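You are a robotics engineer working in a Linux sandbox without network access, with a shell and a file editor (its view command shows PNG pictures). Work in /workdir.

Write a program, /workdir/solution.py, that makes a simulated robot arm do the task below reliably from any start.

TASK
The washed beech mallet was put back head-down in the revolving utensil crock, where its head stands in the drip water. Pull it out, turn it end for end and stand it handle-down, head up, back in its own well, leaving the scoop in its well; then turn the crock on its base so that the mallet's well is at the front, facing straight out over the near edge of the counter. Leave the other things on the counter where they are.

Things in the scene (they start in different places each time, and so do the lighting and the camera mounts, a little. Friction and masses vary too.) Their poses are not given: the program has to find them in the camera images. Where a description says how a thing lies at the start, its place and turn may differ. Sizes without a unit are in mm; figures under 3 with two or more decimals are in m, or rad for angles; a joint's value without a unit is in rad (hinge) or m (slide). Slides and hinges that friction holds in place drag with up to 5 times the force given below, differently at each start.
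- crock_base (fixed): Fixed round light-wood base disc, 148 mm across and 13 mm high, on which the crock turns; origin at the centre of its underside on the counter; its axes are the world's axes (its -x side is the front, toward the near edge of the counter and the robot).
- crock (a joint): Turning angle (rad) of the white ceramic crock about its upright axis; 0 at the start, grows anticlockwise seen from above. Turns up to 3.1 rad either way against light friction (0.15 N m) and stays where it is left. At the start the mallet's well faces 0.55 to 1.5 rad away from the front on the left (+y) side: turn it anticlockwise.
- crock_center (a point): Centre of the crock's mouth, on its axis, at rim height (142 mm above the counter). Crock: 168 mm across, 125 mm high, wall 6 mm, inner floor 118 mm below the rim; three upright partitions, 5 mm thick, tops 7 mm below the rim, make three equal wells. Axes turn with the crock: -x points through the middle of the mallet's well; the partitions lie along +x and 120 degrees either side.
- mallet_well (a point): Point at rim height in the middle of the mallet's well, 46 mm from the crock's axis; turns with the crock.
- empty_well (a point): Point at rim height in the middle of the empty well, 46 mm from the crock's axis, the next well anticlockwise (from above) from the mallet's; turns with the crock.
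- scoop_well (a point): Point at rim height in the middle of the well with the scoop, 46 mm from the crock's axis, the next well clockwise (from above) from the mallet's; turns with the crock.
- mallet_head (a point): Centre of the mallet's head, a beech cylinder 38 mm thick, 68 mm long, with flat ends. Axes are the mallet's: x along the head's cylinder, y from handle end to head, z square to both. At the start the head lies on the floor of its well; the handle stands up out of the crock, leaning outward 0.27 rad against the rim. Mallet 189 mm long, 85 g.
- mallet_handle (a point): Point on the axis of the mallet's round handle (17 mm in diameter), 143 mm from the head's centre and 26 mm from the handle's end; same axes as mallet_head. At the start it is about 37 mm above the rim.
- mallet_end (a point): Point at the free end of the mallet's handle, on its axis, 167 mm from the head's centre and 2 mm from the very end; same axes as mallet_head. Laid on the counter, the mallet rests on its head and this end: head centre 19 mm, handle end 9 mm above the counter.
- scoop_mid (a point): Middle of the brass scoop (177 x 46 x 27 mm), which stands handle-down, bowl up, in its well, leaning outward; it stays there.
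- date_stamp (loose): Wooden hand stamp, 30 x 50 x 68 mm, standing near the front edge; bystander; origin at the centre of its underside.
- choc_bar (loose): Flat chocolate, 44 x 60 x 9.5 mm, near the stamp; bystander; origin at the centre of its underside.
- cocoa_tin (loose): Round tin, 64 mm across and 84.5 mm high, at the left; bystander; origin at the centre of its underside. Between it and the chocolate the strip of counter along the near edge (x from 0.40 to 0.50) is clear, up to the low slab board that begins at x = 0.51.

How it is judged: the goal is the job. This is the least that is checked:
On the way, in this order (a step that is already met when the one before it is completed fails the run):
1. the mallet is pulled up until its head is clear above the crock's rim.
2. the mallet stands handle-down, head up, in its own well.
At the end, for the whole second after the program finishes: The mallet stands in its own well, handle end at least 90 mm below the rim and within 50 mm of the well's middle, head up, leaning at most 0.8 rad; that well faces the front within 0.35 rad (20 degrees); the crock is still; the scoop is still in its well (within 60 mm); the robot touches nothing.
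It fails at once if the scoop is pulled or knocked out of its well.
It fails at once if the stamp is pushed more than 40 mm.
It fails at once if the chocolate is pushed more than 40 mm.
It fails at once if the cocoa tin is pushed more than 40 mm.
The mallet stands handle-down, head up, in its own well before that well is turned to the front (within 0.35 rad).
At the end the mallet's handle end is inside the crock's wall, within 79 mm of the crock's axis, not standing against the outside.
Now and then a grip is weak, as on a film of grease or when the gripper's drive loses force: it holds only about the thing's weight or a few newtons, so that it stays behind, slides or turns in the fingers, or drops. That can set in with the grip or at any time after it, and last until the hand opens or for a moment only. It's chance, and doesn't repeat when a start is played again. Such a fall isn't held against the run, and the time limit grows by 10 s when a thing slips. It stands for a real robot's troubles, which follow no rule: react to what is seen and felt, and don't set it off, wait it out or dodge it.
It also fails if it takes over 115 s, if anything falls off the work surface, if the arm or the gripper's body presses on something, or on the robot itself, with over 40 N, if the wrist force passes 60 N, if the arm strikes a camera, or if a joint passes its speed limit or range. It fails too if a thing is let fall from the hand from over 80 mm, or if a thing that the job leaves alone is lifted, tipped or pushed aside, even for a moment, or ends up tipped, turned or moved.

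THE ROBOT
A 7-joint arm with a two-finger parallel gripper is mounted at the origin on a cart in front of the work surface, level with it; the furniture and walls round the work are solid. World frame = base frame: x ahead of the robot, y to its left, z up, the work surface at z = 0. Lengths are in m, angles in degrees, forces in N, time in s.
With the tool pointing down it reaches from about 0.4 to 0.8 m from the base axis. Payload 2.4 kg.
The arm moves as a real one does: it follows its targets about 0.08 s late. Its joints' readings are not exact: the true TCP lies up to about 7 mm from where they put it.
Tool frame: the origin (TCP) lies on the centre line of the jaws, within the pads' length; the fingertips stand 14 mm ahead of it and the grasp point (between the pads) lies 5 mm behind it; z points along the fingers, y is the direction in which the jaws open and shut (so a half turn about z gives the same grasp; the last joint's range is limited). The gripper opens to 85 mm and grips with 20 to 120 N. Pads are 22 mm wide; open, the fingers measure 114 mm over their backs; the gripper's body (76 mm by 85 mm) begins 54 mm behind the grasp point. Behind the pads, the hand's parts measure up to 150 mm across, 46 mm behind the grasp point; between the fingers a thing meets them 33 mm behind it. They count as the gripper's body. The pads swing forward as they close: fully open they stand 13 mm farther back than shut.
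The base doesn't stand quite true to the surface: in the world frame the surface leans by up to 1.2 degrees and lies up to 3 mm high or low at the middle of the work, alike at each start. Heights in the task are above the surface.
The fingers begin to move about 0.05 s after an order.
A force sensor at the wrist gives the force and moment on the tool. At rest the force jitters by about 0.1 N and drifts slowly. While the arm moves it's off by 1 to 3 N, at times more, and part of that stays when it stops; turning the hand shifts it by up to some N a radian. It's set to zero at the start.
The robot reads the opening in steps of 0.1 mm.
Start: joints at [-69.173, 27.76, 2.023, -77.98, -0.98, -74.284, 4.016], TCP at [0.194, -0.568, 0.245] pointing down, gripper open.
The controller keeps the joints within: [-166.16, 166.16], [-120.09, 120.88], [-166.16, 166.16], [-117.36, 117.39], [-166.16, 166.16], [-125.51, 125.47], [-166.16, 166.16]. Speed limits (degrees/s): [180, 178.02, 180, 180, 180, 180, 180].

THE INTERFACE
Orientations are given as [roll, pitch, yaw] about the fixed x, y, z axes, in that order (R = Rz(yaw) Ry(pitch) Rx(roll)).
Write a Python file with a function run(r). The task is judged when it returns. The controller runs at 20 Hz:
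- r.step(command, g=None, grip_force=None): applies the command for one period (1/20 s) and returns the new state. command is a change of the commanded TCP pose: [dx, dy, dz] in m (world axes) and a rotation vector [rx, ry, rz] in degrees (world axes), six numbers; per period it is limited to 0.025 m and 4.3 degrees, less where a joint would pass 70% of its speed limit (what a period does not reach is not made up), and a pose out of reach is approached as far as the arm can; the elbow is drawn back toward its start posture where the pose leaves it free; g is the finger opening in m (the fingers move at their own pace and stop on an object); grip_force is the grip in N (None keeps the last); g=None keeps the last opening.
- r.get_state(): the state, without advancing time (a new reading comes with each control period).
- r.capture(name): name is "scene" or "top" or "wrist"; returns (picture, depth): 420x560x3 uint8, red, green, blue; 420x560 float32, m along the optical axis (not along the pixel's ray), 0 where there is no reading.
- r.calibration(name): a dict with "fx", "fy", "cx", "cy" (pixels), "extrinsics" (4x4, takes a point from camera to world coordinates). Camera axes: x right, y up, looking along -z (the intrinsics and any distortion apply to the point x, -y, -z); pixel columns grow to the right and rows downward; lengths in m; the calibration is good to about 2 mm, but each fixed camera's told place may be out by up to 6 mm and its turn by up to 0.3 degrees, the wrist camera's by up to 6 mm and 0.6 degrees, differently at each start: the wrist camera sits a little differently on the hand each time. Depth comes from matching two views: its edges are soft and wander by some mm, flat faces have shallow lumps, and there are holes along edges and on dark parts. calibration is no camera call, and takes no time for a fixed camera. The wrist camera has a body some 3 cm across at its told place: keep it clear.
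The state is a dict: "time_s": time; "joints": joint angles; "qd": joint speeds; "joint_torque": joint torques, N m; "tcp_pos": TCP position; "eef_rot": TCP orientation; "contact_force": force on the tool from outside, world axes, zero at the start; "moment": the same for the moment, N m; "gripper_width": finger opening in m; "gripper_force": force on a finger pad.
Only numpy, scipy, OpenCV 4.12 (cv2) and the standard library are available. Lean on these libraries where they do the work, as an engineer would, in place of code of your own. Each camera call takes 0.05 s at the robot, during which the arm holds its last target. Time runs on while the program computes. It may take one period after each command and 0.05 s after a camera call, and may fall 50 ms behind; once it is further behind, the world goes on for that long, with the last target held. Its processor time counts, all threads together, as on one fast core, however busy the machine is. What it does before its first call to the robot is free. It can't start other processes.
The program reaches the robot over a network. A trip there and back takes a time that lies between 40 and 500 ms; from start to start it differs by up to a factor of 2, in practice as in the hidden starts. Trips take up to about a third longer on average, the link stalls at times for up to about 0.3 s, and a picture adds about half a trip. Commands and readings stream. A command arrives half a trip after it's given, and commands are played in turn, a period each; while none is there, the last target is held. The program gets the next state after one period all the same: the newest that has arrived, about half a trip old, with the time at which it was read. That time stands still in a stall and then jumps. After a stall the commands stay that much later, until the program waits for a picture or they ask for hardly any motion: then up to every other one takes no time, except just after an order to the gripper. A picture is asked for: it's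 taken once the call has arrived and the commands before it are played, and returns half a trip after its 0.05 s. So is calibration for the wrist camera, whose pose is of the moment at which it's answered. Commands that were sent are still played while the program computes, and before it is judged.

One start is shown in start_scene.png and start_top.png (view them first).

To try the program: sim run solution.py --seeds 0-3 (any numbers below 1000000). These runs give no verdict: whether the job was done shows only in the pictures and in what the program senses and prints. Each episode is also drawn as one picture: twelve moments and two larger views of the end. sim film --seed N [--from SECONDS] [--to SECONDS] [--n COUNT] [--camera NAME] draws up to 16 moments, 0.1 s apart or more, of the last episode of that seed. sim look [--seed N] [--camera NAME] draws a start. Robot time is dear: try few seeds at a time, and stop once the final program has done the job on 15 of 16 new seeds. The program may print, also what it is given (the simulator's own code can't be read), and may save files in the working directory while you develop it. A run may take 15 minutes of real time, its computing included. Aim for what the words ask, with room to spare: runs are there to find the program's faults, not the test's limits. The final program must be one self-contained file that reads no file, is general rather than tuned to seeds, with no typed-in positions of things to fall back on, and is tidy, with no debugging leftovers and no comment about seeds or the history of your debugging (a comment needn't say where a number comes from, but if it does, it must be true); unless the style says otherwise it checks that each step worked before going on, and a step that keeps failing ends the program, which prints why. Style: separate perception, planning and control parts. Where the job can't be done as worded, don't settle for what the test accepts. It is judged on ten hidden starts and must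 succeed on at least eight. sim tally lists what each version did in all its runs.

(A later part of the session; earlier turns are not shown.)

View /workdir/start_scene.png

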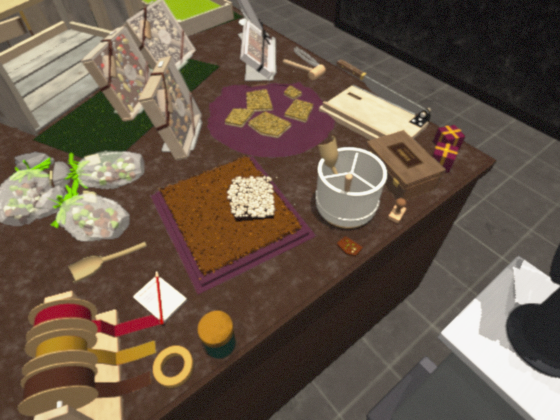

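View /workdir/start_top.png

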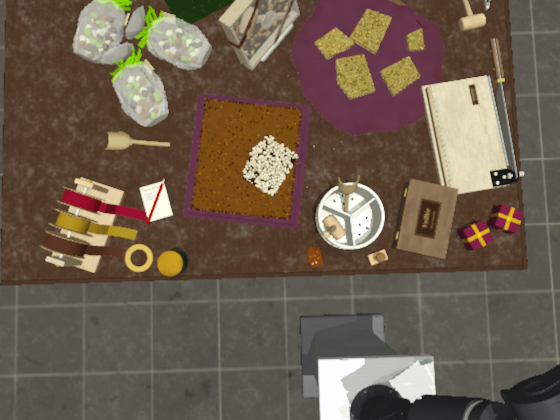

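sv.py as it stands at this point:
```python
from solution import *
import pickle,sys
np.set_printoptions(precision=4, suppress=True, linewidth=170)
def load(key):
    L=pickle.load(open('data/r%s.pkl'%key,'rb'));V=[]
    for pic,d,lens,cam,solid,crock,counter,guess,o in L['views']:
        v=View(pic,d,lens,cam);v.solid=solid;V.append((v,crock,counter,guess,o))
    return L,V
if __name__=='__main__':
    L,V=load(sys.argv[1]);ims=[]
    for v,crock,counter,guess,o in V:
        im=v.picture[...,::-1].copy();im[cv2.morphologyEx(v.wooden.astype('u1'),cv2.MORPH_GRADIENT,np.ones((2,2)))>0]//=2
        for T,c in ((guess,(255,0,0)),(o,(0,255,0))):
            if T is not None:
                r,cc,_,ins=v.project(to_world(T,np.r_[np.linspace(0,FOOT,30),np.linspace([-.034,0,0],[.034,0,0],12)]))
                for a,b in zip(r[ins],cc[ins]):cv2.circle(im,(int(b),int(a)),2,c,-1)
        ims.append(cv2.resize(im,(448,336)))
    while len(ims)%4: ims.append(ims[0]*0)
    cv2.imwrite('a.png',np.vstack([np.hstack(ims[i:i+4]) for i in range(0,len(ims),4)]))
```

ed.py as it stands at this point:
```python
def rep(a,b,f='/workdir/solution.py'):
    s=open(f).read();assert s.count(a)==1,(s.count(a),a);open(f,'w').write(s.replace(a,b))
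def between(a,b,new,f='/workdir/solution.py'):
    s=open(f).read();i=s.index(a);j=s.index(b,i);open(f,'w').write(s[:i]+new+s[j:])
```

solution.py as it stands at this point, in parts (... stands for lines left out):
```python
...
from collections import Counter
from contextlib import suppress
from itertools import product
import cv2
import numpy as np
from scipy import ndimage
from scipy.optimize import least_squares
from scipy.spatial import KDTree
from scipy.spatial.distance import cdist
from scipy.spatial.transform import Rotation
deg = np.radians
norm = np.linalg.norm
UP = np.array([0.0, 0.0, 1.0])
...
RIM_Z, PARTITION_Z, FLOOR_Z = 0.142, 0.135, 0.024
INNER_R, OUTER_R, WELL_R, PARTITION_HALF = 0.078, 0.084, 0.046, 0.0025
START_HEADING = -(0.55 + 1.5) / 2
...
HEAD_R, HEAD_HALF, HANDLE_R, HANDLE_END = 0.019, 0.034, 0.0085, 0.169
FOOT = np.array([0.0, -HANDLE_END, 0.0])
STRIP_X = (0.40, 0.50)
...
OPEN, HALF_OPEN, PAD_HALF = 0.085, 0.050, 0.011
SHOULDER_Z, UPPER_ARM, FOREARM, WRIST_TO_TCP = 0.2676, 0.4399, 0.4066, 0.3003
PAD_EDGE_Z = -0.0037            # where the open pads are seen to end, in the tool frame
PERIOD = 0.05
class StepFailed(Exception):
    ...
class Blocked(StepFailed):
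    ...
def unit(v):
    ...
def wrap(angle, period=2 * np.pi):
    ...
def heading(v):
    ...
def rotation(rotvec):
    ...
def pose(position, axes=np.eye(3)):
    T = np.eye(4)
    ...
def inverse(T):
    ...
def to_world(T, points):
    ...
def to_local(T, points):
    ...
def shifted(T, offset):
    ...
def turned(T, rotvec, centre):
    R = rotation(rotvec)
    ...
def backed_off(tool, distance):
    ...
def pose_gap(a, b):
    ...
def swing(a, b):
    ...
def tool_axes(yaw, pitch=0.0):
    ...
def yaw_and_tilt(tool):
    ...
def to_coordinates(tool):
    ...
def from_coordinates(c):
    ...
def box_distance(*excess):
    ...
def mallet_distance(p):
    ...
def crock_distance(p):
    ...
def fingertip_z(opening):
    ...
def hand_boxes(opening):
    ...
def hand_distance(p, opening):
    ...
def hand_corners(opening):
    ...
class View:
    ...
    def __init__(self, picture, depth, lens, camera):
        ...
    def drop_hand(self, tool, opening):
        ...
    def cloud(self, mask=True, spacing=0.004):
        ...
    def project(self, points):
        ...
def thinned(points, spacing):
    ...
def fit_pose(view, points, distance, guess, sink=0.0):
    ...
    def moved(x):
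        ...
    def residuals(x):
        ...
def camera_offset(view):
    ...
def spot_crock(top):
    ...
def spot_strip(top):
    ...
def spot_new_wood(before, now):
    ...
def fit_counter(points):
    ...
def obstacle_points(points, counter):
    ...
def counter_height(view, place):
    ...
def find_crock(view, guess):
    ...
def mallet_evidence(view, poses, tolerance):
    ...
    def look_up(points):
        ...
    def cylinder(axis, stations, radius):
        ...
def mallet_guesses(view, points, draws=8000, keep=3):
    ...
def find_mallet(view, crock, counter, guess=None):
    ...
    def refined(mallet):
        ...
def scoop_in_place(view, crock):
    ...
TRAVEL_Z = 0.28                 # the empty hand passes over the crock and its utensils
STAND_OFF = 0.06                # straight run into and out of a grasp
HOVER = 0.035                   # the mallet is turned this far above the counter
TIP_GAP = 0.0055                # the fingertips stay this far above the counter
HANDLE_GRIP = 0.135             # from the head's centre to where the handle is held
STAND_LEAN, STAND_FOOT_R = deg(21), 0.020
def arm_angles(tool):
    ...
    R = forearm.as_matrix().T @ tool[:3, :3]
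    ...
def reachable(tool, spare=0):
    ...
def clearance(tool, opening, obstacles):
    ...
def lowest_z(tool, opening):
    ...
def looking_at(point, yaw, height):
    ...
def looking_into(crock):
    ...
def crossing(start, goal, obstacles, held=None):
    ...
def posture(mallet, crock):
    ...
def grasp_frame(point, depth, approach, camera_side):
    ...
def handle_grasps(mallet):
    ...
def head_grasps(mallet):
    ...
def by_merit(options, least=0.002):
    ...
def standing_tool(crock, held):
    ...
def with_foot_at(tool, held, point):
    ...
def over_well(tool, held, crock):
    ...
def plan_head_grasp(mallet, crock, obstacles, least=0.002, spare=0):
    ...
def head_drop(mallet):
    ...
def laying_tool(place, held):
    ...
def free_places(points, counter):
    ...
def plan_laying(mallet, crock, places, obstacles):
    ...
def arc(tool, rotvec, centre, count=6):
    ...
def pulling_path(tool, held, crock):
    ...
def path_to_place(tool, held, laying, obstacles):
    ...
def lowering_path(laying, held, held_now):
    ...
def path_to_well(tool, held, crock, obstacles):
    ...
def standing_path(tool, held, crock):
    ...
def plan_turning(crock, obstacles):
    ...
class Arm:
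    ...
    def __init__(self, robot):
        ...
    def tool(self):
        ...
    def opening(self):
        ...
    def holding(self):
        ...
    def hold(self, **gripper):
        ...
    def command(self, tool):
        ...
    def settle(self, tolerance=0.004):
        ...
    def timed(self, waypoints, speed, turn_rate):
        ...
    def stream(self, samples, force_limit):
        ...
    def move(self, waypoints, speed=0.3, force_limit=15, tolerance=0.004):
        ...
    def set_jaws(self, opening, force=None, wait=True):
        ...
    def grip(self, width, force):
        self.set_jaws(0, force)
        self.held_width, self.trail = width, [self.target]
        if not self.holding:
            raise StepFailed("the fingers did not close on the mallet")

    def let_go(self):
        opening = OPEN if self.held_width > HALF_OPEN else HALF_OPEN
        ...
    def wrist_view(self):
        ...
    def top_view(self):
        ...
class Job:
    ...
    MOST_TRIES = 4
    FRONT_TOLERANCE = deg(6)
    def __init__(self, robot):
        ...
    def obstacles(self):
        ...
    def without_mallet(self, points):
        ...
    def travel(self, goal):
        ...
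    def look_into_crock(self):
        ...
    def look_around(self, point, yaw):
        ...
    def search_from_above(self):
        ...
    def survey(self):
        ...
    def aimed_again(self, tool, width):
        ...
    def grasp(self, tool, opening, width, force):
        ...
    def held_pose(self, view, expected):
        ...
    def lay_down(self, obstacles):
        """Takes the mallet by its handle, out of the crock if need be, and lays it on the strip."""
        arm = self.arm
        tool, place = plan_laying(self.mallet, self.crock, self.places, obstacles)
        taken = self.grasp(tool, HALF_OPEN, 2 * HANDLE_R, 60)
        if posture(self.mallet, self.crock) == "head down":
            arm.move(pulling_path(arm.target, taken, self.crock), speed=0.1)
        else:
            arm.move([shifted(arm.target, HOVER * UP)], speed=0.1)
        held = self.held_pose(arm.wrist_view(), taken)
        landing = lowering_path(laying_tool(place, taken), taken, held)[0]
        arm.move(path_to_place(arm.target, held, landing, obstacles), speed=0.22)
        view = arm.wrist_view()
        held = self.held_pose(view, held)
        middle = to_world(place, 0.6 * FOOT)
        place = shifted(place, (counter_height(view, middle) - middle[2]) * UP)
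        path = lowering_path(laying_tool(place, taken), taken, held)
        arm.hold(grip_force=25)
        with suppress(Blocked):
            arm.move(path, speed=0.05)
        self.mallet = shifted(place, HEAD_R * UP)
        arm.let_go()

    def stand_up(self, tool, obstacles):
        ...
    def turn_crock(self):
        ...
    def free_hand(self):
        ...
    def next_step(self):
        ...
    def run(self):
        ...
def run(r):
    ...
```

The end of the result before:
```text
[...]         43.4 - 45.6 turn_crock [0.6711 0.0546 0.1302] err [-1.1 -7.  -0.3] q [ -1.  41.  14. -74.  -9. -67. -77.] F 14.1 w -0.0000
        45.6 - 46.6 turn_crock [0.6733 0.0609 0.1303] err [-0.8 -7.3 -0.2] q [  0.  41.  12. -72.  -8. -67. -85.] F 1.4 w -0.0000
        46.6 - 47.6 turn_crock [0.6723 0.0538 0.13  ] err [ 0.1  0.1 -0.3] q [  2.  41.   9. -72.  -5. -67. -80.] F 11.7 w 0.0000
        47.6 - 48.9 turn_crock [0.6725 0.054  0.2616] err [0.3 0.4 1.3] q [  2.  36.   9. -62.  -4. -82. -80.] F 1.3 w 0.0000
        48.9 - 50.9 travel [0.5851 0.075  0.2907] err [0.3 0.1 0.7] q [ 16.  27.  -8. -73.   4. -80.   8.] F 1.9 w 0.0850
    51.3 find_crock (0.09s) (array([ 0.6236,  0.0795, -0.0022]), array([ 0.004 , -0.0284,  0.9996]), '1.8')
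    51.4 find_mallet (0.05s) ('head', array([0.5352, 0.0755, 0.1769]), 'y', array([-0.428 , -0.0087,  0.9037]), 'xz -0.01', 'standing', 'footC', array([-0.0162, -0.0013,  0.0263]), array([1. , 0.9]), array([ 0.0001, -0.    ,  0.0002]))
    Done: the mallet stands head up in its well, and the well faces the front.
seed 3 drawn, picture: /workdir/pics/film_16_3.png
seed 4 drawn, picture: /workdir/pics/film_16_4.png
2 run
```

```bash
cd /workdir; cat > ts.py <<'E'
from sv import *
L,V=load(sys.argv[1]);a,b=map(float,sys.argv[2:4])
for s in L['st'][::int(sys.argv[4])]:
    if a<s['time_s']<b: print('%.2f'%s['time_s'],s['tcp_pos'].round(4),s['contact_force'].round(1),'%.4f %.0f'%(s['gripper_width'],s['gripper_force']))
E
python3 ts.py 472333 26.6 31.5 3; python3 ts.py 471599 17 18.3 2; python3 - <<'E'
from sv import *
L,V=load(446679);v,crock,counter,g,o=V[0]
s=min(L['st'],key=lambda s:abs(s['time_s']-6.45));T=pose(s['tcp_pos'],Rotation.from_euler('xyz',s['eef_rot'],degrees=True).as_matrix())
v=View(v.picture,v.depth,v.lens,v.camera);v.drop_hand(T,.085);m=v.solid&(v.points[...,2]>.22);print(m.sum(),to_local(T,v.points[m])[::30],np.argwhere(m)[::30])
E
sim film --seed 4 --from 26 --to 37 --n 12
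```

```text
26.62 [0.4386 0.1676 0.0167] [1.3 0.7 0.1] 0.0850 0
26.77 [0.4387 0.1679 0.0161] [ 1.3  0.5 -0. ] 0.0850 0
26.93 [0.4387 0.1679 0.0161] [1.3 0.6 0.1] 0.0844 0
27.05 [0.4389 0.1679 0.0161] [1.6 0.4 1.7] 0.0681 1
27.23 [0.4388 0.1678 0.0163] [ 0.2 -3.2  5.5] 0.0676 32
27.37 [0.4388 0.1678 0.0163] [ 0.3 -3.2  5.6] 0.0676 32
27.52 [0.4388 0.1678 0.0163] [ 0.2 -3.2  5.6] 0.0676 32
27.68 [0.4389 0.1683 0.0176] [ 1.2  0.2 -1.6] 0.0675 34
27.82 [0.437  0.1683 0.0344] [ 0.8 -0.4 -0.7] 0.0675 34
27.97 [0.4377 0.1679 0.0606] [ 1.6  0.1 -0.9] 0.0675 34
28.12 [0.4367 0.1732 0.0859] [ 1.6  1.  -0.4] 0.0675 34
28.27 [0.4357 0.1807 0.1065] [ 1.5 -0.2 -0.5] 0.0675 34
28.43 [0.4339 0.1907 0.1276] [ 2.   1.8 -0.4] 0.0675 34
28.57 [0.4323 0.199  0.1538] [ 0.8  1.8 -1.2] 0.0675 34
28.73 [0.4326 0.1988 0.1865] [ 1.4 -0.1 -0. ] 0.0675 34
28.88 [0.433  0.1978 0.2201] [ 1.6  1.2 -0.6] 0.0675 34
29.02 [0.4332 0.1971 0.2513] [ 1.2  1.2 -0.6] 0.0675 34
29.18 [0.4333 0.1972 0.286 ] [ 1.5  1.3 -0.4] 0.0675 34
29.32 [0.4354 0.1963 0.3144] [ 0.4 -0.8  0.5] 0.0675 34
29.48 [0.442  0.1932 0.3241] [1.5 0.8 0.2] 0.0675 34
29.62 [0.4508 0.1883 0.323 ] [ 1.5  1.2 -0.5] 0.0675 34
29.77 [0.4599 0.1843 0.3228] [ 1.4 -0.2 -0.2] 0.0675 34
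29.92 [0.4689 0.1798 0.3229] [ 1.2  0.4 -0.7] 0.0675 34
30.07 [0.4788 0.1749 0.3228] [ 1.2  0.3 -0.9] 0.0675 34
30.22 [0.4877 0.1705 0.3227] [ 1.7  0.2 -1. ] 0.0675 34
30.37 [0.4973 0.1656 0.3226] [ 1.4  0.7 -2. ] 0.0675 34
30.52 [0.5061 0.16   0.3229] [ 1.2 -0.6 -0.3] 0.0675 34
30.68 [0.5162 0.1549 0.3227] [ 0.7 -0.1 -0.6] 0.0675 34
30.82 [0.5257 0.15   0.3225] [ 0.6 -0.4 -0.2] 0.0675 34
30.97 [0.5344 0.1454 0.3225] [ 1.   0.1 -1.7] 0.0675 34
31.12 [0.5442 0.1398 0.3226] [ 1.1 -0.5 -0.6] 0.0675 34
31.27 [0.5483 0.1359 0.3221] [ 0.3 -1.2 -1. ] 0.0675 34
31.43 [0.5488 0.1383 0.3227] [ 0.5 -0.3 -1. ] 0.0675 34
17.10 [0.4505 0.3222 0.0408] [ 0.3  0.6 -0.3] 0.0166 9
17.20 [0.4505 0.3222 0.0365] [ 0.2  0.5 -0.2] 0.0166 9
17.28 [0.4505 0.3222 0.0326] [0.2 0.8 0.1] 0.0159 27
17.40 [0.4506 0.3223 0.0272] [0.1 1.6 1.9] 0.0159 28
17.48 [0.4506 0.3223 0.0236] [0.4 1.8 1.7] 0.0159 28
17.59 [0.4505 0.3222 0.021 ] [0.3 1.9 1.9] 0.0159 28
17.70 [0.4505 0.3221 0.0208] [0.2 1.3 1.8] 0.0159 28
17.80 [0.4505 0.3221 0.021 ] [-0.3  0.9  1.8] 0.0159 28
17.89 [0.4505 0.3221 0.021 ] [-0.4  0.9  1.7] 0.0159 28
17.99 [0.4506 0.3222 0.0205] [ 0.1 -0.  -0.3] 0.0242 0
18.09 [0.4506 0.3221 0.0204] [ 0.  -0.1 -0.1] 0.0391 0
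18.19 [0.4506 0.3221 0.0205] [ 0.2 -0.3 -0.3] 0.0499 0
18.29 [0.4506 0.3221 0.0207] [ 0.2 -0.1 -0.1] 0.0500 0
0 [] []
picture: /workdir/pics/part_0_4.png
```

View /workdir/pics/part_0_4.png

```bash
cd /workdir; python3 ts.py 471599 16 17.3 2;  python3 ts.py 472333 15.8 17.3 2; python3 ts.py 472333 26.9 27.3 1;
```

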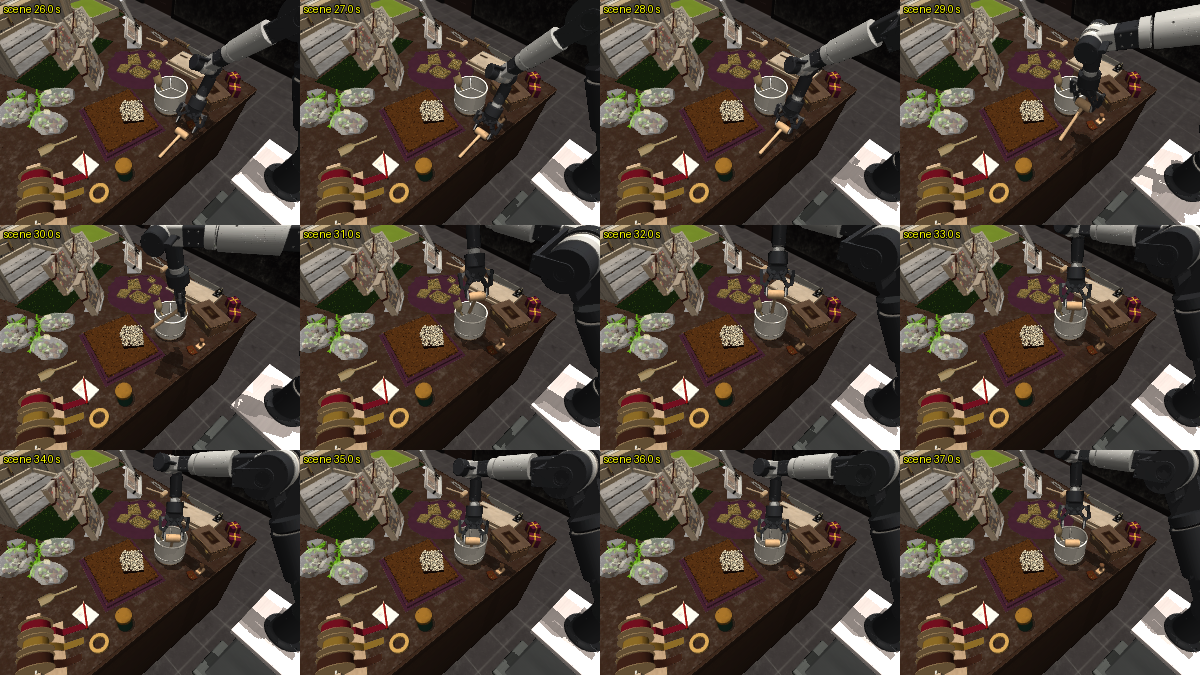

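```text
16.40 [0.4506 0.3221 0.055 ] [-0.1 -0.3 -1. ] 0.0153 59
16.50 [0.4506 0.3221 0.0549] [-0.  -0.2 -1. ] 0.0153 59
16.58 [0.4506 0.3221 0.0548] [-0.1 -0.2 -1. ] 0.0153 59
16.70 [0.4505 0.3223 0.0546] [-0.1 -0.2 -0.8] 0.0153 59
16.79 [0.4506 0.3223 0.0539] [ 0.4  0.  -0.7] 0.0153 58
16.90 [0.4507 0.3222 0.051 ] [-0.1  0.5 -0.1] 0.0165 11
17.00 [0.4506 0.3224 0.0461] [ 0.1  0.3 -0.1] 0.0166 10
17.10 [0.4505 0.3222 0.0408] [ 0.3  0.6 -0.3] 0.0166 9
17.20 [0.4505 0.3222 0.0365] [ 0.2  0.5 -0.2] 0.0166 9
17.28 [0.4505 0.3222 0.0326] [0.2 0.8 0.1] 0.0159 27
15.98 [0.419  0.2981 0.0587] [-0.2  0.4 -0.7] 0.0153 59
16.08 [0.419  0.2981 0.0586] [-0.2  0.5 -0.6] 0.0153 59
16.18 [0.4189 0.2983 0.0584] [-0.4  0.6 -0.7] 0.0153 59
16.27 [0.4189 0.2983 0.0583] [-0.3  0.5 -0.7] 0.0153 59
16.39 [0.4191 0.2983 0.0569] [-0.2  0.5 -0.4] 0.0153 59
16.48 [0.4191 0.2984 0.0535] [-0.5  0.6 -0.1] 0.0153 59
16.60 [0.4189 0.2982 0.0475] [ 0.1 -0.3 -0.8] 0.0153 59
16.68 [0.4188 0.2982 0.0431] [ 0.2  0.1 -0.6] 0.0153 59
16.80 [0.4189 0.2982 0.0373] [-0.2  0.4 -0.3] 0.0153 59
16.89 [0.4189 0.2982 0.0328] [-0.3  0.6 -0.5] 0.0153 59
16.98 [0.4189 0.2982 0.0283] [-0.2  0.4 -0.3] 0.0153 59
17.10 [0.4189 0.2981 0.0232] [-0.2  0.4 -0.9] 0.0153 59
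17.18 [0.4188 0.2981 0.0212] [-0.3  0.4 -0.9] 0.0153 59
17.28 [0.4189 0.2981 0.0206] [-0.2  0.5 -0.5] 0.0153 59
26.93 [0.4387 0.1679 0.0161] [1.3 0.6 0.1] 0.0844 0
26.98 [0.4387 0.1679 0.0161] [1.2 0.6 0.1] 0.0783 0
27.02 [0.4387 0.1679 0.0161] [1.1 0.5 0.1] 0.0717 0
27.05 [0.4389 0.1679 0.0161] [1.6 0.4 1.7] 0.0681 1
27.12 [0.4388 0.1678 0.0163] [ 0.2 -3.1  5.5] 0.0676 32
27.18 [0.4388 0.1678 0.0163] [ 0.2 -3.2  5.6] 0.0676 32
27.23 [0.4388 0.1678 0.0163] [ 0.2 -3.2  5.5] 0.0676 32
27.27 [0.4388 0.1678 0.0163] [ 0.3 -3.2  5.6] 0.0676 32
```

```bash
cd /workdir; python3 - <<'E'
from ed import *
rep('''        arm.hold(grip_force=25)
''','''        if len(path) > 1:
            arm.hold(g=0, grip_force=25)        # lets the sagged handle swing back in the fingers
''')
rep('''            raise StepFailed("the fingers did not close on the mallet")
''','''            raise StepFailed("the fingers did not close on the mallet")
        if self.state["gripper_force"] < 0.4 * force:
            raise StepFailed("the fingers press too weakly to carry the mallet")
''')
E
cat > sweep.py <<'E'
from sv import *
import time
def worst(path):
    c=[to_coordinates(T) for T in path];A=np.degrees(np.abs([arm_angles(from_coordinates(x)) for a,b in zip(c,c[1:]) for x in np.linspace(a,b,10)]));return A.max(0).round().astype(int)
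for key in sys.argv[1:]:
  L,V=load(key);m,ck,places,obs=L['plan'][0]
  own=(norm(to_local(ck,obs)[:,:2],axis=1)<.095)|((norm(to_local(ck,obs)[:,:2],axis=1)<.14)&(obs[:,2]>.13))
  for x,y,th in product((.57,.68),(.01,.09),(31,86)):
    c2=pose([x,y,ck[2,3]],rotation((-deg(th)-heading(ck[:3,0]))*UP)@ck[:3,:3]);D=c2@inverse(ck);o=obs.copy();o[own]=to_world(D,o[own]);m2=D@m
    try:
        t=time.time();tool,place=plan_laying(m2,c2,places,o);t=time.time()-t
        held=inverse(tool)@m2;p=pulling_path(tool,held,c2);p+=path_to_place(p[-1],held,laying_tool(place,held),o)
        ly=shifted(place,HEAD_R*UP)@pose([0,0,0],rotation([deg(3.5),0,0]));g=plan_head_grasp(ly,c2,o);h=inverse(g)@ly;p2=[g]+path_to_well(g,h,c2,o)
        e,pp,l=plan_turning(c2,o)
        print(x,y,th,'%.2fs'%t,'slant %.0f roll %.0f'%(np.degrees(np.arccos(held[2,1])),np.degrees(np.arccos(min(1,abs(held[1,0]))))),place[:2,3].round(3),place[:2,1].round(2),worst(p),'z%.2f'%max(T[2,3] for T in p),'| %.0f'%np.degrees(np.arccos(-h[2,1])),worst(p2),'z%.2f'%max(T[2,3] for T in p2),'|',np.degrees(to_coordinates(e)[3:]).round(),worst(pp))
    except StepFailed as e: print(x,y,th,e)
E
python3 sweep.py 472333 471599
```

```text
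0.57 0.01 31 1.12s slant 45 roll 0 [0.462 0.174] [-0. -1.] [109  37 107 148] z0.32 | 65 [113  38 118 113] z0.32 | [59.  1. -1.] [84  1 62 92]
0.57 0.01 86 0.06s slant 45 roll 0 [0.462 0.162] [ 0.14 -0.99] [106  35  84 146] z0.32 | 72 [111  49 114 107] z0.32 | [ 4.  1. -1.] [94  1 61 92]
0.57 0.09 31 there is no clear way to take the mallet and lay it on the counter
0.57 0.09 86 there is no clear way to take the mallet and lay it on the counter
0.68 0.01 31 0.04s slant 45 roll 0 [0.462 0.162] [ 0.14 -0.99] [106  35 119 146] z0.32 | 55 [110  46 122 133] z0.32 | [59.  1. -1.] [59  1 74 91]
0.68 0.01 86 0.04s slant 45 roll 0 [0.462 0.162] [ 0.14 -0.99] [106  35  91 146] z0.32 | 55 [110  46 111 133] z0.32 | [ 4.  1. -1.] [72  1 72 91]
0.68 0.09 31 0.04s slant 45 roll 0 [0.462 0.162] [ 0.14 -0.99] [106  35 118 146] z0.32 | 55 [110  46 120 133] z0.32 | [59.  1. -1.] [59  1 74 85]
0.68 0.09 86 0.04s slant 45 roll 0 [0.462 0.162] [ 0.14 -0.99] [106  35  88 146] z0.32 | 55 [110  46 111 133] z0.32 | [ 4.  1. -1.] [72  1 72 85]
0.57 0.01 31 0.14s slant 45 roll 0 [0.45  0.174] [ 0.14 -0.99] [109  36 107 147] z0.32 | 65 [113  36 118 119] z0.32 | [59.  1. -1.] [84  1 62 91]
0.57 0.01 86 0.17s slant 45 roll 0 [0.474 0.174] [ 0.14 -0.99] [105  35  86 145] z0.32 | 72 [108  49 114 105] z0.32 | [ 4.  1. -1.] [94  1 61 91]
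0.57 0.09 31 2.03s slant 45 roll 0 [0.44  0.236] [ 0.14 -0.99] [108  37 105 147] z0.32 | 60 [113  45 113 122] z0.32 | [59.  1. -1.] [84  1 62 84]
0.57 0.09 86 1.00s slant 45 roll 0 [0.437 0.222] [-0. -1.] [112  38  95 149] z0.32 | 65 [116  45 108 110] z0.32 | [ 4.  1. -1.] [94  1 61 84]
0.68 0.01 31 0.04s slant 45 roll 0 [0.462 0.162] [ 0.14 -0.99] [107  35 119 146] z0.32 | 55 [110  46 122 134] z0.32 | [59.  1. -1.] [59  1 74 91]
0.68 0.01 86 0.04s slant 45 roll 0 [0.462 0.162] [ 0.14 -0.99] [107  35  90 146] z0.32 | 55 [110  46 111 134] z0.32 | [ 4.  1. -1.] [72  1 72 91]
0.68 0.09 31 0.04s slant 45 roll 0 [0.462 0.162] [ 0.14 -0.99] [107  35 117 146] z0.32 | 55 [110  46 120 134] z0.32 | [59.  1. -1.] [59  1 74 85]
0.68 0.09 86 0.05s slant 45 roll 0 [0.462 0.162] [ 0.14 -0.99] [107  35  86 146] z0.32 | 55 [110  46 111 134] z0.32 | [ 4.  1. -1.] [72  1 72 85]
```

```bash
cd /workdir; python3 - <<'E'
from sv import *
L,V=load(472333);m,ck,places,obs=L['plan'][0]
own=(norm(to_local(ck,obs)[:,:2],axis=1)<.095)|((norm(to_local(ck,obs)[:,:2],axis=1)<.14)&(obs[:,2]>.13))
c2=pose([.57,.09,ck[2,3]],ck[:3,:3]);D=c2@inverse(ck);o=obs.copy();o[own]=to_world(D,o[own]);m2=D@m
tin=o[(o[:,0]<.52)&(o[:,1]>.3)&(o[:,1]<.6)&(o[:,2]>.06)];print(tin.min(0),tin.max(0))
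tool=min(handle_grasps(m2),key=lambda a:a[0])[1];tall=o[o[:,2]>.04]
for p in sorted(places,key=lambda p:(round(p[1,1]),round(p[0,1],2),p[1,3])):
    if abs(p[0,3]-.445)>.012 or p[0,1]*p[1,1]>.01: continue
    l=laying_tool(p,inverse(tool)@m2);ly=shifted(p,HEAD_R*UP)@pose([0,0,0],rotation([deg(3.5),0,0]))
    print(p[:2,3].round(3),p[:2,1].round(2),np.degrees(arm_angles(l)).round(),'%.0f'%(1e3*clearance(l,.05,tall)),[(int(np.degrees(arm_angles(g)[0])),int(1e3*clearance(g,OPEN,o))) for c,g in head_grasps(ly)])
E
```

```text
[0.4193 0.4589 0.06  ] [0.4789 0.5251 0.0979]
[0.45  0.126] [-0. -1.] [  79.  -29.   83. -150.] 25 [(115, -18), (115, -18), (115, -19), (115, -18), (115, -14)]
[0.438 0.127] [-0. -1.] [  80.  -29.   82. -151.] 25 [(117, -19), (117, -19), (117, -18), (117, -17), (117, -14)]
[0.438 0.129] [-0. -1.] [  80.  -29.   83. -151.] 25 [(117, -17), (117, -19), (117, -18), (117, -16), (117, -16)]
[0.437 0.138] [-0. -1.] [  79.  -28.   83. -151.] 25 [(117, -15), (117, -17), (117, -15), (116, -14), (117, -19)]
[0.45  0.138] [-0. -1.] [  77.  -29.   84. -150.] 25 [(115, -15), (115, -18), (115, -17), (114, -19), (115, -19)]
[0.442 0.14 ] [-0. -1.] [  78.  -28.   84. -151.] 25 [(117, -16), (117, -18), (116, -19), (116, -17), (116, -18)]
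[0.447 0.143] [-0. -1.] [  76.  -29.   85. -150.] 25 [(116, -18), (116, -17), (116, -19), (115, -17), (116, -17)]
[0.451 0.147] [-0. -1.] [  75.  -28.   85. -150.] 25 [(115, -18), (115, -18), (115, -17), (114, -17), (115, -16)]
[0.45 0.15] [-0. -1.] [  75.  -28.   85. -150.] 25 [(115, -18), (115, -18), (115, -18), (114, -18), (115, -17)]
[0.438 0.15 ] [-0. -1.] [  76.  -28.   85. -151.] 25 [(117, -16), (117, -15), (117, -14), (116, -10), (117, -17)]
[0.439 0.15 ] [-0. -1.] [  76.  -28.   85. -151.] 25 [(117, -16), (117, -15), (117, -13), (116, -10), (117, -15)]
[0.449 0.162] [-0. -1.] [  73.  -28.   87. -150.] 25 [(115, -19), (115, -17), (115, -14), (114, -9), (115, -18)]
[0.438 0.162] [-0. -1.] [  75.  -27.   86. -151.] 23 [(117, -12), (117, -11), (117, -9), (116, -6), (117, -15)]
[0.45  0.162] [-0. -1.] [  73.  -28.   87. -150.] 23 [(115, -19), (115, -18), (115, -15), (114, -8), (115, -18)]
[0.438 0.162] [-0. -1.] [  74.  -27.   86. -151.] 24 [(117, -13), (117, -10), (117, -10), (116, -6), (117, -15)]
[0.45  0.174] [-0. -1.] [  71.  -27.   88. -150.] 16 [(115, -15), (115, -9), (114, -6), (113, -3), (115, -16)]
[0.438 0.174] [-0. -1.] [  72.  -27.   87. -151.] 15 [(117, -9), (117, -6), (116, -6), (115, 0), (117, -11)]
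[0.45  0.174] [-0. -1.] [  71.  -27.   88. -150.] 15 [(115, -13), (115, -10), (115, -7), (113, -3), (115, -15)]
[0.442 0.178] [-0. -1.] [  71.  -27.   88. -150.] 13 [(117, -10), (116, -7), (116, -3), (114, 3), (117, -14)]
[0.45  0.186] [-0. -1.] [  69.  -27.   89. -150.] 8 [(115, -6), (115, -3), (114, -2), (113, -2), (115, -8)]
[0.45  0.186] [-0. -1.] [  68.  -27.   89. -150.] 6 [(115, -6), (115, -3), (114, -3), (113, -3), (115, -7)]
[0.438 0.186] [-0. -1.] [  70.  -27.   88. -151.] 6 [(117, -6), (117, -1), (116, 2), (115, 8), (117, -7)]
[0.437 0.186] [-0. -1.] [  70.  -27.   89. -151.] 7 [(117, -5), (117, -2), (116, 2), (115, 9), (117, -7)]
[0.438 0.198] [-0. -1.] [  68.  -26.   90. -151.] -1 [(117, 3), (117, 7), (116, 8), (114, 11), (117, 0)]
[0.45  0.198] [-0. -1.] [  66.  -27.   91. -150.] -1 [(115, -5), (115, -2), (114, -1), (112, 4), (115, -6)]
[0.438 0.198] [-0. -1.] [  68.  -26.   90. -151.] -2 [(117, 3), (116, 8), (116, 8), (114, 11), (117, 0)]
[0.45  0.198] [-0. -1.] [  66.  -27.   90. -150.] -2 [(115, -5), (115, -2), (114, 0), (112, 4), (115, -6)]
[0.438 0.21 ] [-0. -1.] [  66.  -26.   91. -150.] -9 [(117, 7), (116, 8), (115, 12), (114, 19), (117, 4)]
[0.438 0.21 ] [-0. -1.] [  66.  -26.   91. -151.] -11 [(117, 6), (116, 9), (115, 13), (114, 20), (117, 5)]
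[0.438 0.222] [-0. -1.] [  63.  -26.   92. -150.] -19 [(117, 9), (116, 12), (115, 17), (113, 22), (117, 5)]
[0.438 0.222] [-0. -1.] [  63.  -25.   93. -150.] -18 [(117, 9), (116, 12), (115, 17), (113, 23), (117, 5)]
[0.438 0.234] [-0. -1.] [  61.  -25.   94. -150.] -27 [(116, 9), (115, 16), (114, 21), (113, 21), (117, 5)]
[0.438 0.234] [-0. -1.] [  61.  -25.   94. -150.] -26 [(116, 10), (115, 16), (114, 22), (113, 22), (117, 6)]
[0.438 0.246] [-0. -1.] [  58.  -25.   95. -150.] -36 [(116, 15), (115, 20), (114, 21), (112, 21), (117, 9)]
[0.438 0.246] [-0. -1.] [  58.  -25.   96. -150.] -35 [(116, 15), (115, 21), (114, 21), (112, 22), (117, 9)]
[0.45  0.257] [-0. -1.] [  53.  -25.   98. -149.] -39 [(114, 9), (113, 11), (111, 11), (109, 11), (114, 0)]
[0.438 0.258] [-0. -1.] [  55.  -25.   97. -150.] -40 [(115, 19), (114, 22), (113, 22), (111, 22), (116, 9)]
[0.45  0.258] [-0. -1.] [  53.  -25.   98. -149.] -40 [(114, 10), (113, 12), (111, 12), (109, 12), (114, 1)]
[0.438 0.258] [-0. -1.] [  55.  -25.   97. -150.] -38 [(115, 18), (114, 21), (113, 21), (111, 21), (116, 9)]
[0.45 0.27] [-0. -1.] [  50.  -25.   99. -148.] -36 [(113, 13), (112, 13), (111, 13), (109, 14), (114, 3)]
[0.45 0.27] [-0. -1.] [  50.  -25.   99. -148.] -35 [(113, 14), (112, 14), (111, 14), (108, 15), (114, 3)]
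[0.438 0.27 ] [-0. -1.] [  52.  -24.   99. -150.] -39 [(115, 22), (114, 24), (113, 24), (110, 25), (116, 14)]
[0.439 0.27 ] [-0. -1.] [  52.  -24.   99. -149.] -38 [(115, 21), (114, 22), (112, 23), (110, 23), (116, 13)]
[0.45  0.126] [ 0.14 -0.99] [  86.  -33.   78. -149.] 25 [(112, -18), (112, -17), (113, -18), (113, -19), (111, -17)]
[0.438 0.127] [ 0.14 -0.99] [  87.  -32.   77. -150.] 25 [(114, -19), (114, -16), (115, -18), (115, -17), (113, -18)]
[0.438 0.129] [ 0.14 -0.99] [  87.  -32.   78. -150.] 25 [(114, -18), (114, -18), (115, -17), (115, -16), (113, -19)]
[0.437 0.138] [ 0.14 -0.99] [  86.  -32.   78. -150.] 25 [(114, -18), (114, -18), (115, -17), (115, -13), (113, -17)]
[0.45  0.138] [ 0.14 -0.99] [  84.  -32.   79. -149.] 25 [(112, -16), (112, -17), (113, -19), (113, -18), (111, -16)]
[0.442 0.14 ] [ 0.14 -0.99] [  85.  -32.   79. -150.] 25 [(113, -18), (114, -18), (114, -17), (114, -16), (112, -15)]
[0.447 0.143] [ 0.14 -0.99] [  84.  -32.   79. -149.] 25 [(112, -17), (113, -19), (113, -19), (113, -17), (111, -16)]
[0.451 0.147] [ 0.14 -0.99] [  82.  -32.   80. -149.] 25 [(112, -18), (112, -17), (112, -18), (112, -15), (111, -17)]
[0.45 0.15] [ 0.14 -0.99] [  82.  -32.   80. -149.] 25 [(112, -18), (112, -18), (113, -19), (112, -13), (111, -18)]
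[0.438 0.15 ] [ 0.14 -0.99] [  84.  -31.   80. -150.] 25 [(114, -17), (114, -14), (114, -13), (114, -9), (113, -18)]
[0.439 0.15 ] [ 0.14 -0.99] [  83.  -31.   80. -150.] 25 [(114, -18), (114, -14), (114, -13), (114, -10), (113, -19)]
[0.449 0.162] [ 0.14 -0.99] [  80.  -31.   81. -149.] 23 [(112, -17), (112, -17), (112, -12), (112, -10), (111, -18)]
[0.438 0.162] [ 0.14 -0.99] [  82.  -31.   81. -150.] 21 [(114, -13), (114, -11), (114, -9), (114, -1), (113, -15)]
[0.45  0.162] [ 0.14 -0.99] [  80.  -31.   81. -149.] 22 [(112, -17), (112, -17), (112, -12), (112, -10), (111, -18)]
[0.438 0.162] [ 0.14 -0.99] [  82.  -31.   81. -150.] 22 [(114, -14), (114, -11), (114, -8), (114, -2), (113, -15)]
[0.45  0.174] [ 0.14 -0.99] [  78.  -31.   82. -149.] 15 [(112, -19), (112, -14), (112, -12), (112, -6), (111, -19)]
[0.438 0.174] [ 0.14 -0.99] [  80.  -30.   82. -150.] 12 [(114, -8), (114, -7), (114, -2), (114, 0), (113, -9)]
[0.45  0.174] [ 0.14 -0.99] [  78.  -31.   82. -149.] 13 [(112, -19), (112, -14), (112, -12), (112, -6), (111, -19)]
[0.442 0.178] [ 0.14 -0.99] [  78.  -30.   83. -149.] 11 [(113, -12), (113, -7), (113, -6), (113, 0), (112, -12)]
[0.45  0.186] [ 0.14 -0.99] [  76.  -30.   84. -148.] 6 [(112, -15), (112, -14), (112, -8), (111, -4), (111, -20)]
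[0.45  0.186] [ 0.14 -0.99] [  76.  -30.   84. -148.] 5 [(112, -16), (112, -14), (112, -8), (111, -4), (111, -21)]
[0.438 0.186] [ 0.14 -0.99] [  78.  -30.   83. -149.] 4 [(114, -9), (114, -4), (114, -2), (113, 6), (113, -9)]
[0.437 0.186] [ 0.14 -0.99] [  78.  -30.   83. -149.] 5 [(114, -8), (114, -3), (114, -1), (113, 6), (113, -8)]
[0.438 0.198] [ 0.14 -0.99] [  76.  -29.   84. -149.] -1 [(114, -5), (114, -3), (113, 1), (113, 9), (113, -10)]
[0.45  0.198] [ 0.14 -0.99] [  74.  -30.   85. -148.] -2 [(112, -16), (112, -10), (111, -7), (111, 5), (111, -21)]
[0.438 0.198] [ 0.14 -0.99] [  75.  -29.   84. -149.] -2 [(114, -6), (114, -4), (113, 1), (113, 9), (113, -11)]
[0.45  0.198] [ 0.14 -0.99] [  74.  -30.   85. -148.] -4 [(112, -16), (112, -10), (111, -7), (111, 5), (111, -22)]
[0.438 0.21 ] [ 0.14 -0.99] [  73.  -29.   86. -149.] -8 [(113, -6), (113, 0), (113, 3), (112, 19), (113, -11)]
[0.438 0.21 ] [ 0.14 -0.99] [  73.  -29.   86. -149.] -9 [(113, -6), (113, 0), (113, 4), (112, 19), (113, -12)]
[0.438 0.222] [ 0.14 -0.99] [  71.  -29.   87. -149.] -15 [(113, -2), (113, 1), (112, 11), (112, 21), (113, -9)]
[0.438 0.222] [ 0.14 -0.99] [  71.  -29.   87. -149.] -14 [(113, -1), (113, 2), (112, 12), (112, 22), (113, -9)]
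[0.438 0.234] [ 0.14 -0.99] [  69.  -28.   88. -149.] -20 [(113, 0), (112, 8), (112, 20), (111, 21), (113, -8)]
[0.438 0.234] [ 0.14 -0.99] [  69.  -28.   88. -148.] -19 [(113, 0), (112, 9), (112, 21), (111, 21), (113, -8)]
[0.438 0.246] [ 0.14 -0.99] [  66.  -28.   90. -148.] -26 [(112, 4), (112, 19), (111, 21), (110, 21), (112, -5)]
[0.438 0.246] [ 0.14 -0.99] [  66.  -28.   90. -148.] -25 [(112, 5), (112, 20), (111, 22), (110, 22), (112, -5)]
[0.45  0.257] [ 0.14 -0.99] [  62.  -28.   92. -147.] -35 [(110, 10), (110, 11), (109, 13), (108, 13), (110, -9)]
[0.438 0.258] [ 0.14 -0.99] [  64.  -28.   91. -148.] -29 [(112, 15), (112, 22), (111, 23), (110, 23), (112, -3)]
[0.45  0.258] [ 0.14 -0.99] [  62.  -28.   92. -147.] -34 [(110, 11), (110, 12), (109, 13), (108, 13), (110, -7)]
[0.438 0.258] [ 0.14 -0.99] [  64.  -28.   91. -148.] -31 [(112, 14), (112, 21), (111, 22), (109, 22), (112, -4)]
[0.45 0.27] [ 0.14 -0.99] [  59.  -28.   93. -147.] -40 [(110, 10), (109, 12), (108, 13), (107, 14), (110, 0)]
[0.45 0.27] [ 0.14 -0.99] [  59.  -28.   93. -147.] -39 [(110, 11), (109, 12), (108, 14), (107, 15), (110, 1)]
[0.438 0.27 ] [ 0.14 -0.99] [  61.  -27.   93. -148.] -32 [(111, 20), (111, 22), (110, 23), (109, 24), (112, 3)]
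[0.439 0.27 ] [ 0.14 -0.99] [  61.  -27.   93. -148.] -33 [(111, 19), (111, 21), (110, 22), (109, 22), (112, 2)]
[0.438 0.281] [ 0.14 -0.99] [  58.  -27.   94. -147.] -34 [(111, 19), (110, 22), (110, 23), (108, 24), (111, 10)]
[0.438 0.282] [ 0.14 -0.99] [  58.  -27.   94. -147.] -34 [(111, 21), (110, 23), (109, 24), (108, 25), (111, 12)]
[0.45  0.282] [-0.14  0.99] [107.  53.  59. 146.] -30 [(87, 17), (90, 17), (92, 17), (96, 17), (83, 18)]
[0.45  0.282] [-0.14  0.99] [107.  53.  59. 146.] -30 [(87, 17), (90, 16), (92, 16), (96, 16), (83, 17)]
[0.44  0.292] [-0.14  0.99] [109.  54.  57. 147.] -25 [(87, 25), (90, 25), (92, 25), (96, 25), (83, 25)]
[0.438 0.294] [-0.14  0.99] [109.  54.  57. 147.] -24 [(87, 25), (90, 25), (92, 25), (96, 25), (83, 25)]
[0.45  0.294] [-0.14  0.99] [107.  54.  58. 145.] -32 [(85, 18), (88, 19), (91, 19), (94, 20), (82, 18)]
[0.45  0.295] [-0.14  0.99] [107.  54.  58. 146.] -33 [(85, 17), (88, 18), (91, 18), (94, 18), (81, 17)]
[0.45  0.306] [-0.14  0.99] [108.  55.  57. 145.] -37 [(84, 19), (86, 19), (89, 20), (93, 20), (80, 18)]
[0.438 0.306] [-0.14  0.99] [110.  56.  57. 146.] -26 [(85, 25), (88, 25), (91, 25), (94, 25), (81, 25)]
[0.45  0.308] [-0.14  0.99] [108.  55.  57. 145.] -37 [(83, 19), (86, 19), (89, 19), (92, 19), (79, 18)]
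[0.438 0.314] [-0.14  0.99] [110.  56.  56. 146.] -27 [(84, 25), (87, 25), (90, 25), (93, 25), (80, 25)]
[0.45  0.318] [-0.14  0.99] [108.  56.  57. 145.] -39 [(82, 21), (85, 21), (88, 21), (91, 21), (78, 20)]
[0.438 0.318] [-0.14  0.99] [110.  57.  56. 146.] -28 [(84, 25), (86, 25), (89, 25), (93, 25), (79, 24)]
[0.447 0.319] [-0.14  0.99] [108.  56.  57. 145.] -37 [(82, 22), (85, 22), (88, 23), (92, 22), (78, 22)]
[0.45 0.33] [-0.14  0.99] [108.  57.  56. 144.] -39 [(80, 21), (83, 21), (86, 21), (90, 22), (76, 16)]
[0.452 0.33 ] [-0.14  0.99] [107.  57.  56. 144.] -38 [(80, 18), (83, 18), (85, 18), (89, 18), (75, 14)]
[0.438 0.331] [-0.14  0.99] [110.  58.  56. 145.] -30 [(82, 25), (84, 25), (87, 25), (91, 25), (77, 14)]
[0.453 0.341] [-0.14  0.99] [107.  58.  56. 144.] -40 [(78, 16), (81, 17), (84, 17), (88, 17), (73, 6)]
[0.451 0.342] [-0.14  0.99] [108.  58.  56. 144.] -39 [(78, 20), (81, 20), (84, 21), (88, 21), (74, 7)]
[0.438 0.342] [-0.14  0.99] [110.  59.  55. 145.] -31 [(80, 21), (83, 25), (86, 25), (90, 25), (75, 6)]
[0.45  0.354] [-0.14  0.99] [108.  59.  55. 143.] -38 [(76, 13), (79, 22), (82, 23), (87, 23), (72, -1)]
[0.438 0.354] [-0.14  0.99] [110.  59.  55. 144.] -28 [(78, 12), (81, 21), (84, 25), (88, 25), (73, -2)]
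[0.45  0.366] [-0.14  0.99] [108.  60.  55. 143.] -34 [(74, 2), (77, 12), (81, 21), (85, 24), (69, -10)]
[0.438 0.366] [-0.14  0.99] [110.  60.  54. 144.] -28 [(76, 1), (79, 10), (82, 19), (86, 25), (71, -12)]
[0.454 0.368] [-0.14  0.99] [107.  60.  55. 143.] -38 [(73, 0), (76, 9), (80, 19), (84, 19), (68, -13)]
[0.45  0.378] [-0.14  0.99] [108.  61.  54. 142.] -33 [(72, -6), (75, 1), (79, 10), (83, 21), (67, -19)]
[0.438 0.378] [-0.14  0.99] [110.  61.  53. 143.] -25 [(74, -8), (77, 0), (80, 8), (85, 20), (69, -20)]
[0.438 0.389] [-0.14  0.99] [109.  62.  53. 143.] -23 [(72, -18), (75, -9), (78, -1), (83, 9), (67, -28)]
[0.45 0.39] [-0.14  0.99] [107.  61.  54. 142.] -28 [(70, -17), (73, -8), (77, 0), (81, 10), (65, -28)]
[0.45  0.402] [-0.14  0.99] [107.  62.  53. 141.] -20 [(68, -27), (71, -19), (75, -11), (79, -1), (62, -35)]
[0.438 0.402] [-0.14  0.99] [109.  63.  52. 142.] -19 [(69, -28), (73, -21), (76, -13), (81, -3), (64, -35)]
[0.438 0.414] [-0.14  0.99] [109.  64.  52. 142.] -10 [(67, -31), (71, -27), (74, -24), (79, -14), (61, -37)]
[0.45  0.414] [-0.14  0.99] [107.  63.  52. 141.] -11 [(65, -32), (69, -28), (73, -22), (78, -12), (60, -38)]
[0.45  0.426] [-0.14  0.99] [107.  64.  52. 140.] -8 [(63, -32), (67, -29), (71, -26), (76, -21), (57, -37)]
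[0.438 0.426] [-0.14  0.99] [109.  65.  51. 141.] -2 [(65, -32), (68, -29), (72, -25), (77, -22), (59, -36)]
[0.438 0.438] [-0.14  0.99] [108.  66.  51. 141.] 2 [(62, -31), (66, -30), (70, -26), (75, -23), (56, -32)]
[0.45  0.438] [-0.14  0.99] [106.  65.  51. 139.] -10 [(60, -32), (64, -29), (68, -26), (74, -23), (54, -33)]
[0.45  0.295] [0. 1.] [115.  62.  53. 148.] -15 [(82, 16), (85, 17), (88, 17), (92, 17), (77, 16)]
[0.45  0.306] [0. 1.] [115.  63.  52. 148.] -19 [(80, 17), (84, 18), (87, 18), (91, 18), (76, 17)]
[0.438 0.306] [0. 1.] [117.  64.  52. 149.] -12 [(82, 25), (85, 25), (89, 25), (93, 25), (77, 25)]
[0.45  0.308] [0. 1.] [115.  63.  52. 148.] -19 [(80, 17), (83, 17), (87, 17), (91, 18), (75, 16)]
[0.438 0.314] [0. 1.] [117.  65.  51. 150.] -11 [(81, 25), (84, 25), (87, 25), (92, 25), (76, 25)]
[0.45  0.318] [0. 1.] [116.  64.  52. 148.] -17 [(79, 19), (82, 19), (85, 20), (90, 20), (74, 18)]
[0.438 0.318] [0. 1.] [117.  65.  51. 149.] -8 [(80, 25), (84, 25), (87, 25), (91, 25), (76, 25)]
[0.447 0.319] [0. 1.] [116.  65.  51. 148.] -14 [(79, 20), (82, 21), (86, 21), (90, 21), (74, 20)]
[0.45 0.33] [0. 1.] [116.  65.  51. 147.] -10 [(77, 18), (80, 19), (83, 19), (88, 20), (72, 17)]
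[0.452 0.33 ] [0. 1.] [115.  65.  51. 147.] -9 [(76, 15), (80, 16), (83, 16), (88, 17), (71, 15)]
[0.438 0.331] [0. 1.] [118.  66.  51. 149.] -5 [(78, 25), (82, 25), (85, 25), (90, 25), (73, 16)]
[0.453 0.341] [0. 1.] [115.  66.  50. 147.] -10 [(74, 15), (78, 15), (81, 16), (86, 16), (69, 6)]
[0.451 0.342] [0. 1.] [116.  66.  50. 147.] -7 [(75, 18), (78, 19), (82, 19), (86, 20), (69, 7)]
[0.438 0.342] [0. 1.] [118.  67.  50. 148.] -1 [(76, 23), (80, 25), (83, 25), (88, 25), (71, 8)]
[0.45  0.354] [0. 1.] [116.  68.  50. 147.] -6 [(73, 13), (77, 20), (80, 20), (85, 21), (68, 0)]
[0.438 0.354] [0. 1.] [118.  69.  49. 148.] 5 [(75, 13), (78, 23), (82, 25), (87, 25), (69, 0)]
[0.45  0.366] [0. 1.] [116.  69.  49. 146.] -6 [(71, 3), (75, 12), (78, 21), (83, 23), (65, -10)]
[0.438 0.366] [0. 1.] [118.  70.  49. 148.] 6 [(72, 3), (76, 12), (80, 21), (85, 25), (67, -10)]
[0.454 0.368] [0. 1.] [115.  69.  49. 146.] -11 [(70, 0), (74, 9), (77, 17), (82, 17), (64, -13)]
[0.45  0.378] [0. 1.] [116.  70.  49. 146.] -7 [(69, -6), (72, 2), (76, 10), (81, 22), (63, -19)]
[0.438 0.378] [0. 1.] [117.  71.  48. 147.] 5 [(70, -6), (74, 2), (78, 10), (83, 22), (65, -19)]
[0.438 0.389] [0. 1.] [117.  72.  48. 147.] 5 [(68, -16), (72, -8), (76, 0), (81, 10), (62, -28)]
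[0.45 0.39] [0. 1.] [115.  71.  48. 145.] -3 [(66, -16), (70, -8), (74, 0), (80, 10), (60, -28)]
[0.45  0.402] [0. 1.] [115.  72.  48. 145.] -3 [(64, -27), (68, -19), (72, -11), (78, -1), (58, -35)]
[0.438 0.402] [0. 1.] [117.  73.  47. 147.] 6 [(66, -27), (70, -19), (74, -11), (80, -1), (60, -35)]
[0.438 0.414] [0. 1.] [117.  74.  47. 146.] 5 [(63, -32), (68, -27), (72, -22), (78, -12), (57, -37)]
[0.45  0.414] [0. 1.] [115.  73.  47. 145.] -2 [(61, -32), (66, -28), (70, -22), (76, -12), (55, -36)]
[0.45  0.426] [0. 1.] [115.  74.  46. 144.] 3 [(59, -30), (64, -29), (68, -25), (74, -20), (52, -38)]
[0.438 0.426] [0. 1.] [117.  75.  46. 146.] 5 [(61, -32), (65, -29), (70, -25), (76, -21), (54, -38)]
[0.438 0.438] [0. 1.] [116.  76.  45. 145.] 6 [(58, -31), (63, -29), (68, -26), (74, -23), (51, -32)]
[0.45  0.438] [0. 1.] [114.  75.  46. 143.] 5 [(56, -32), (61, -29), (66, -26), (72, -22), (49, -37)]
```

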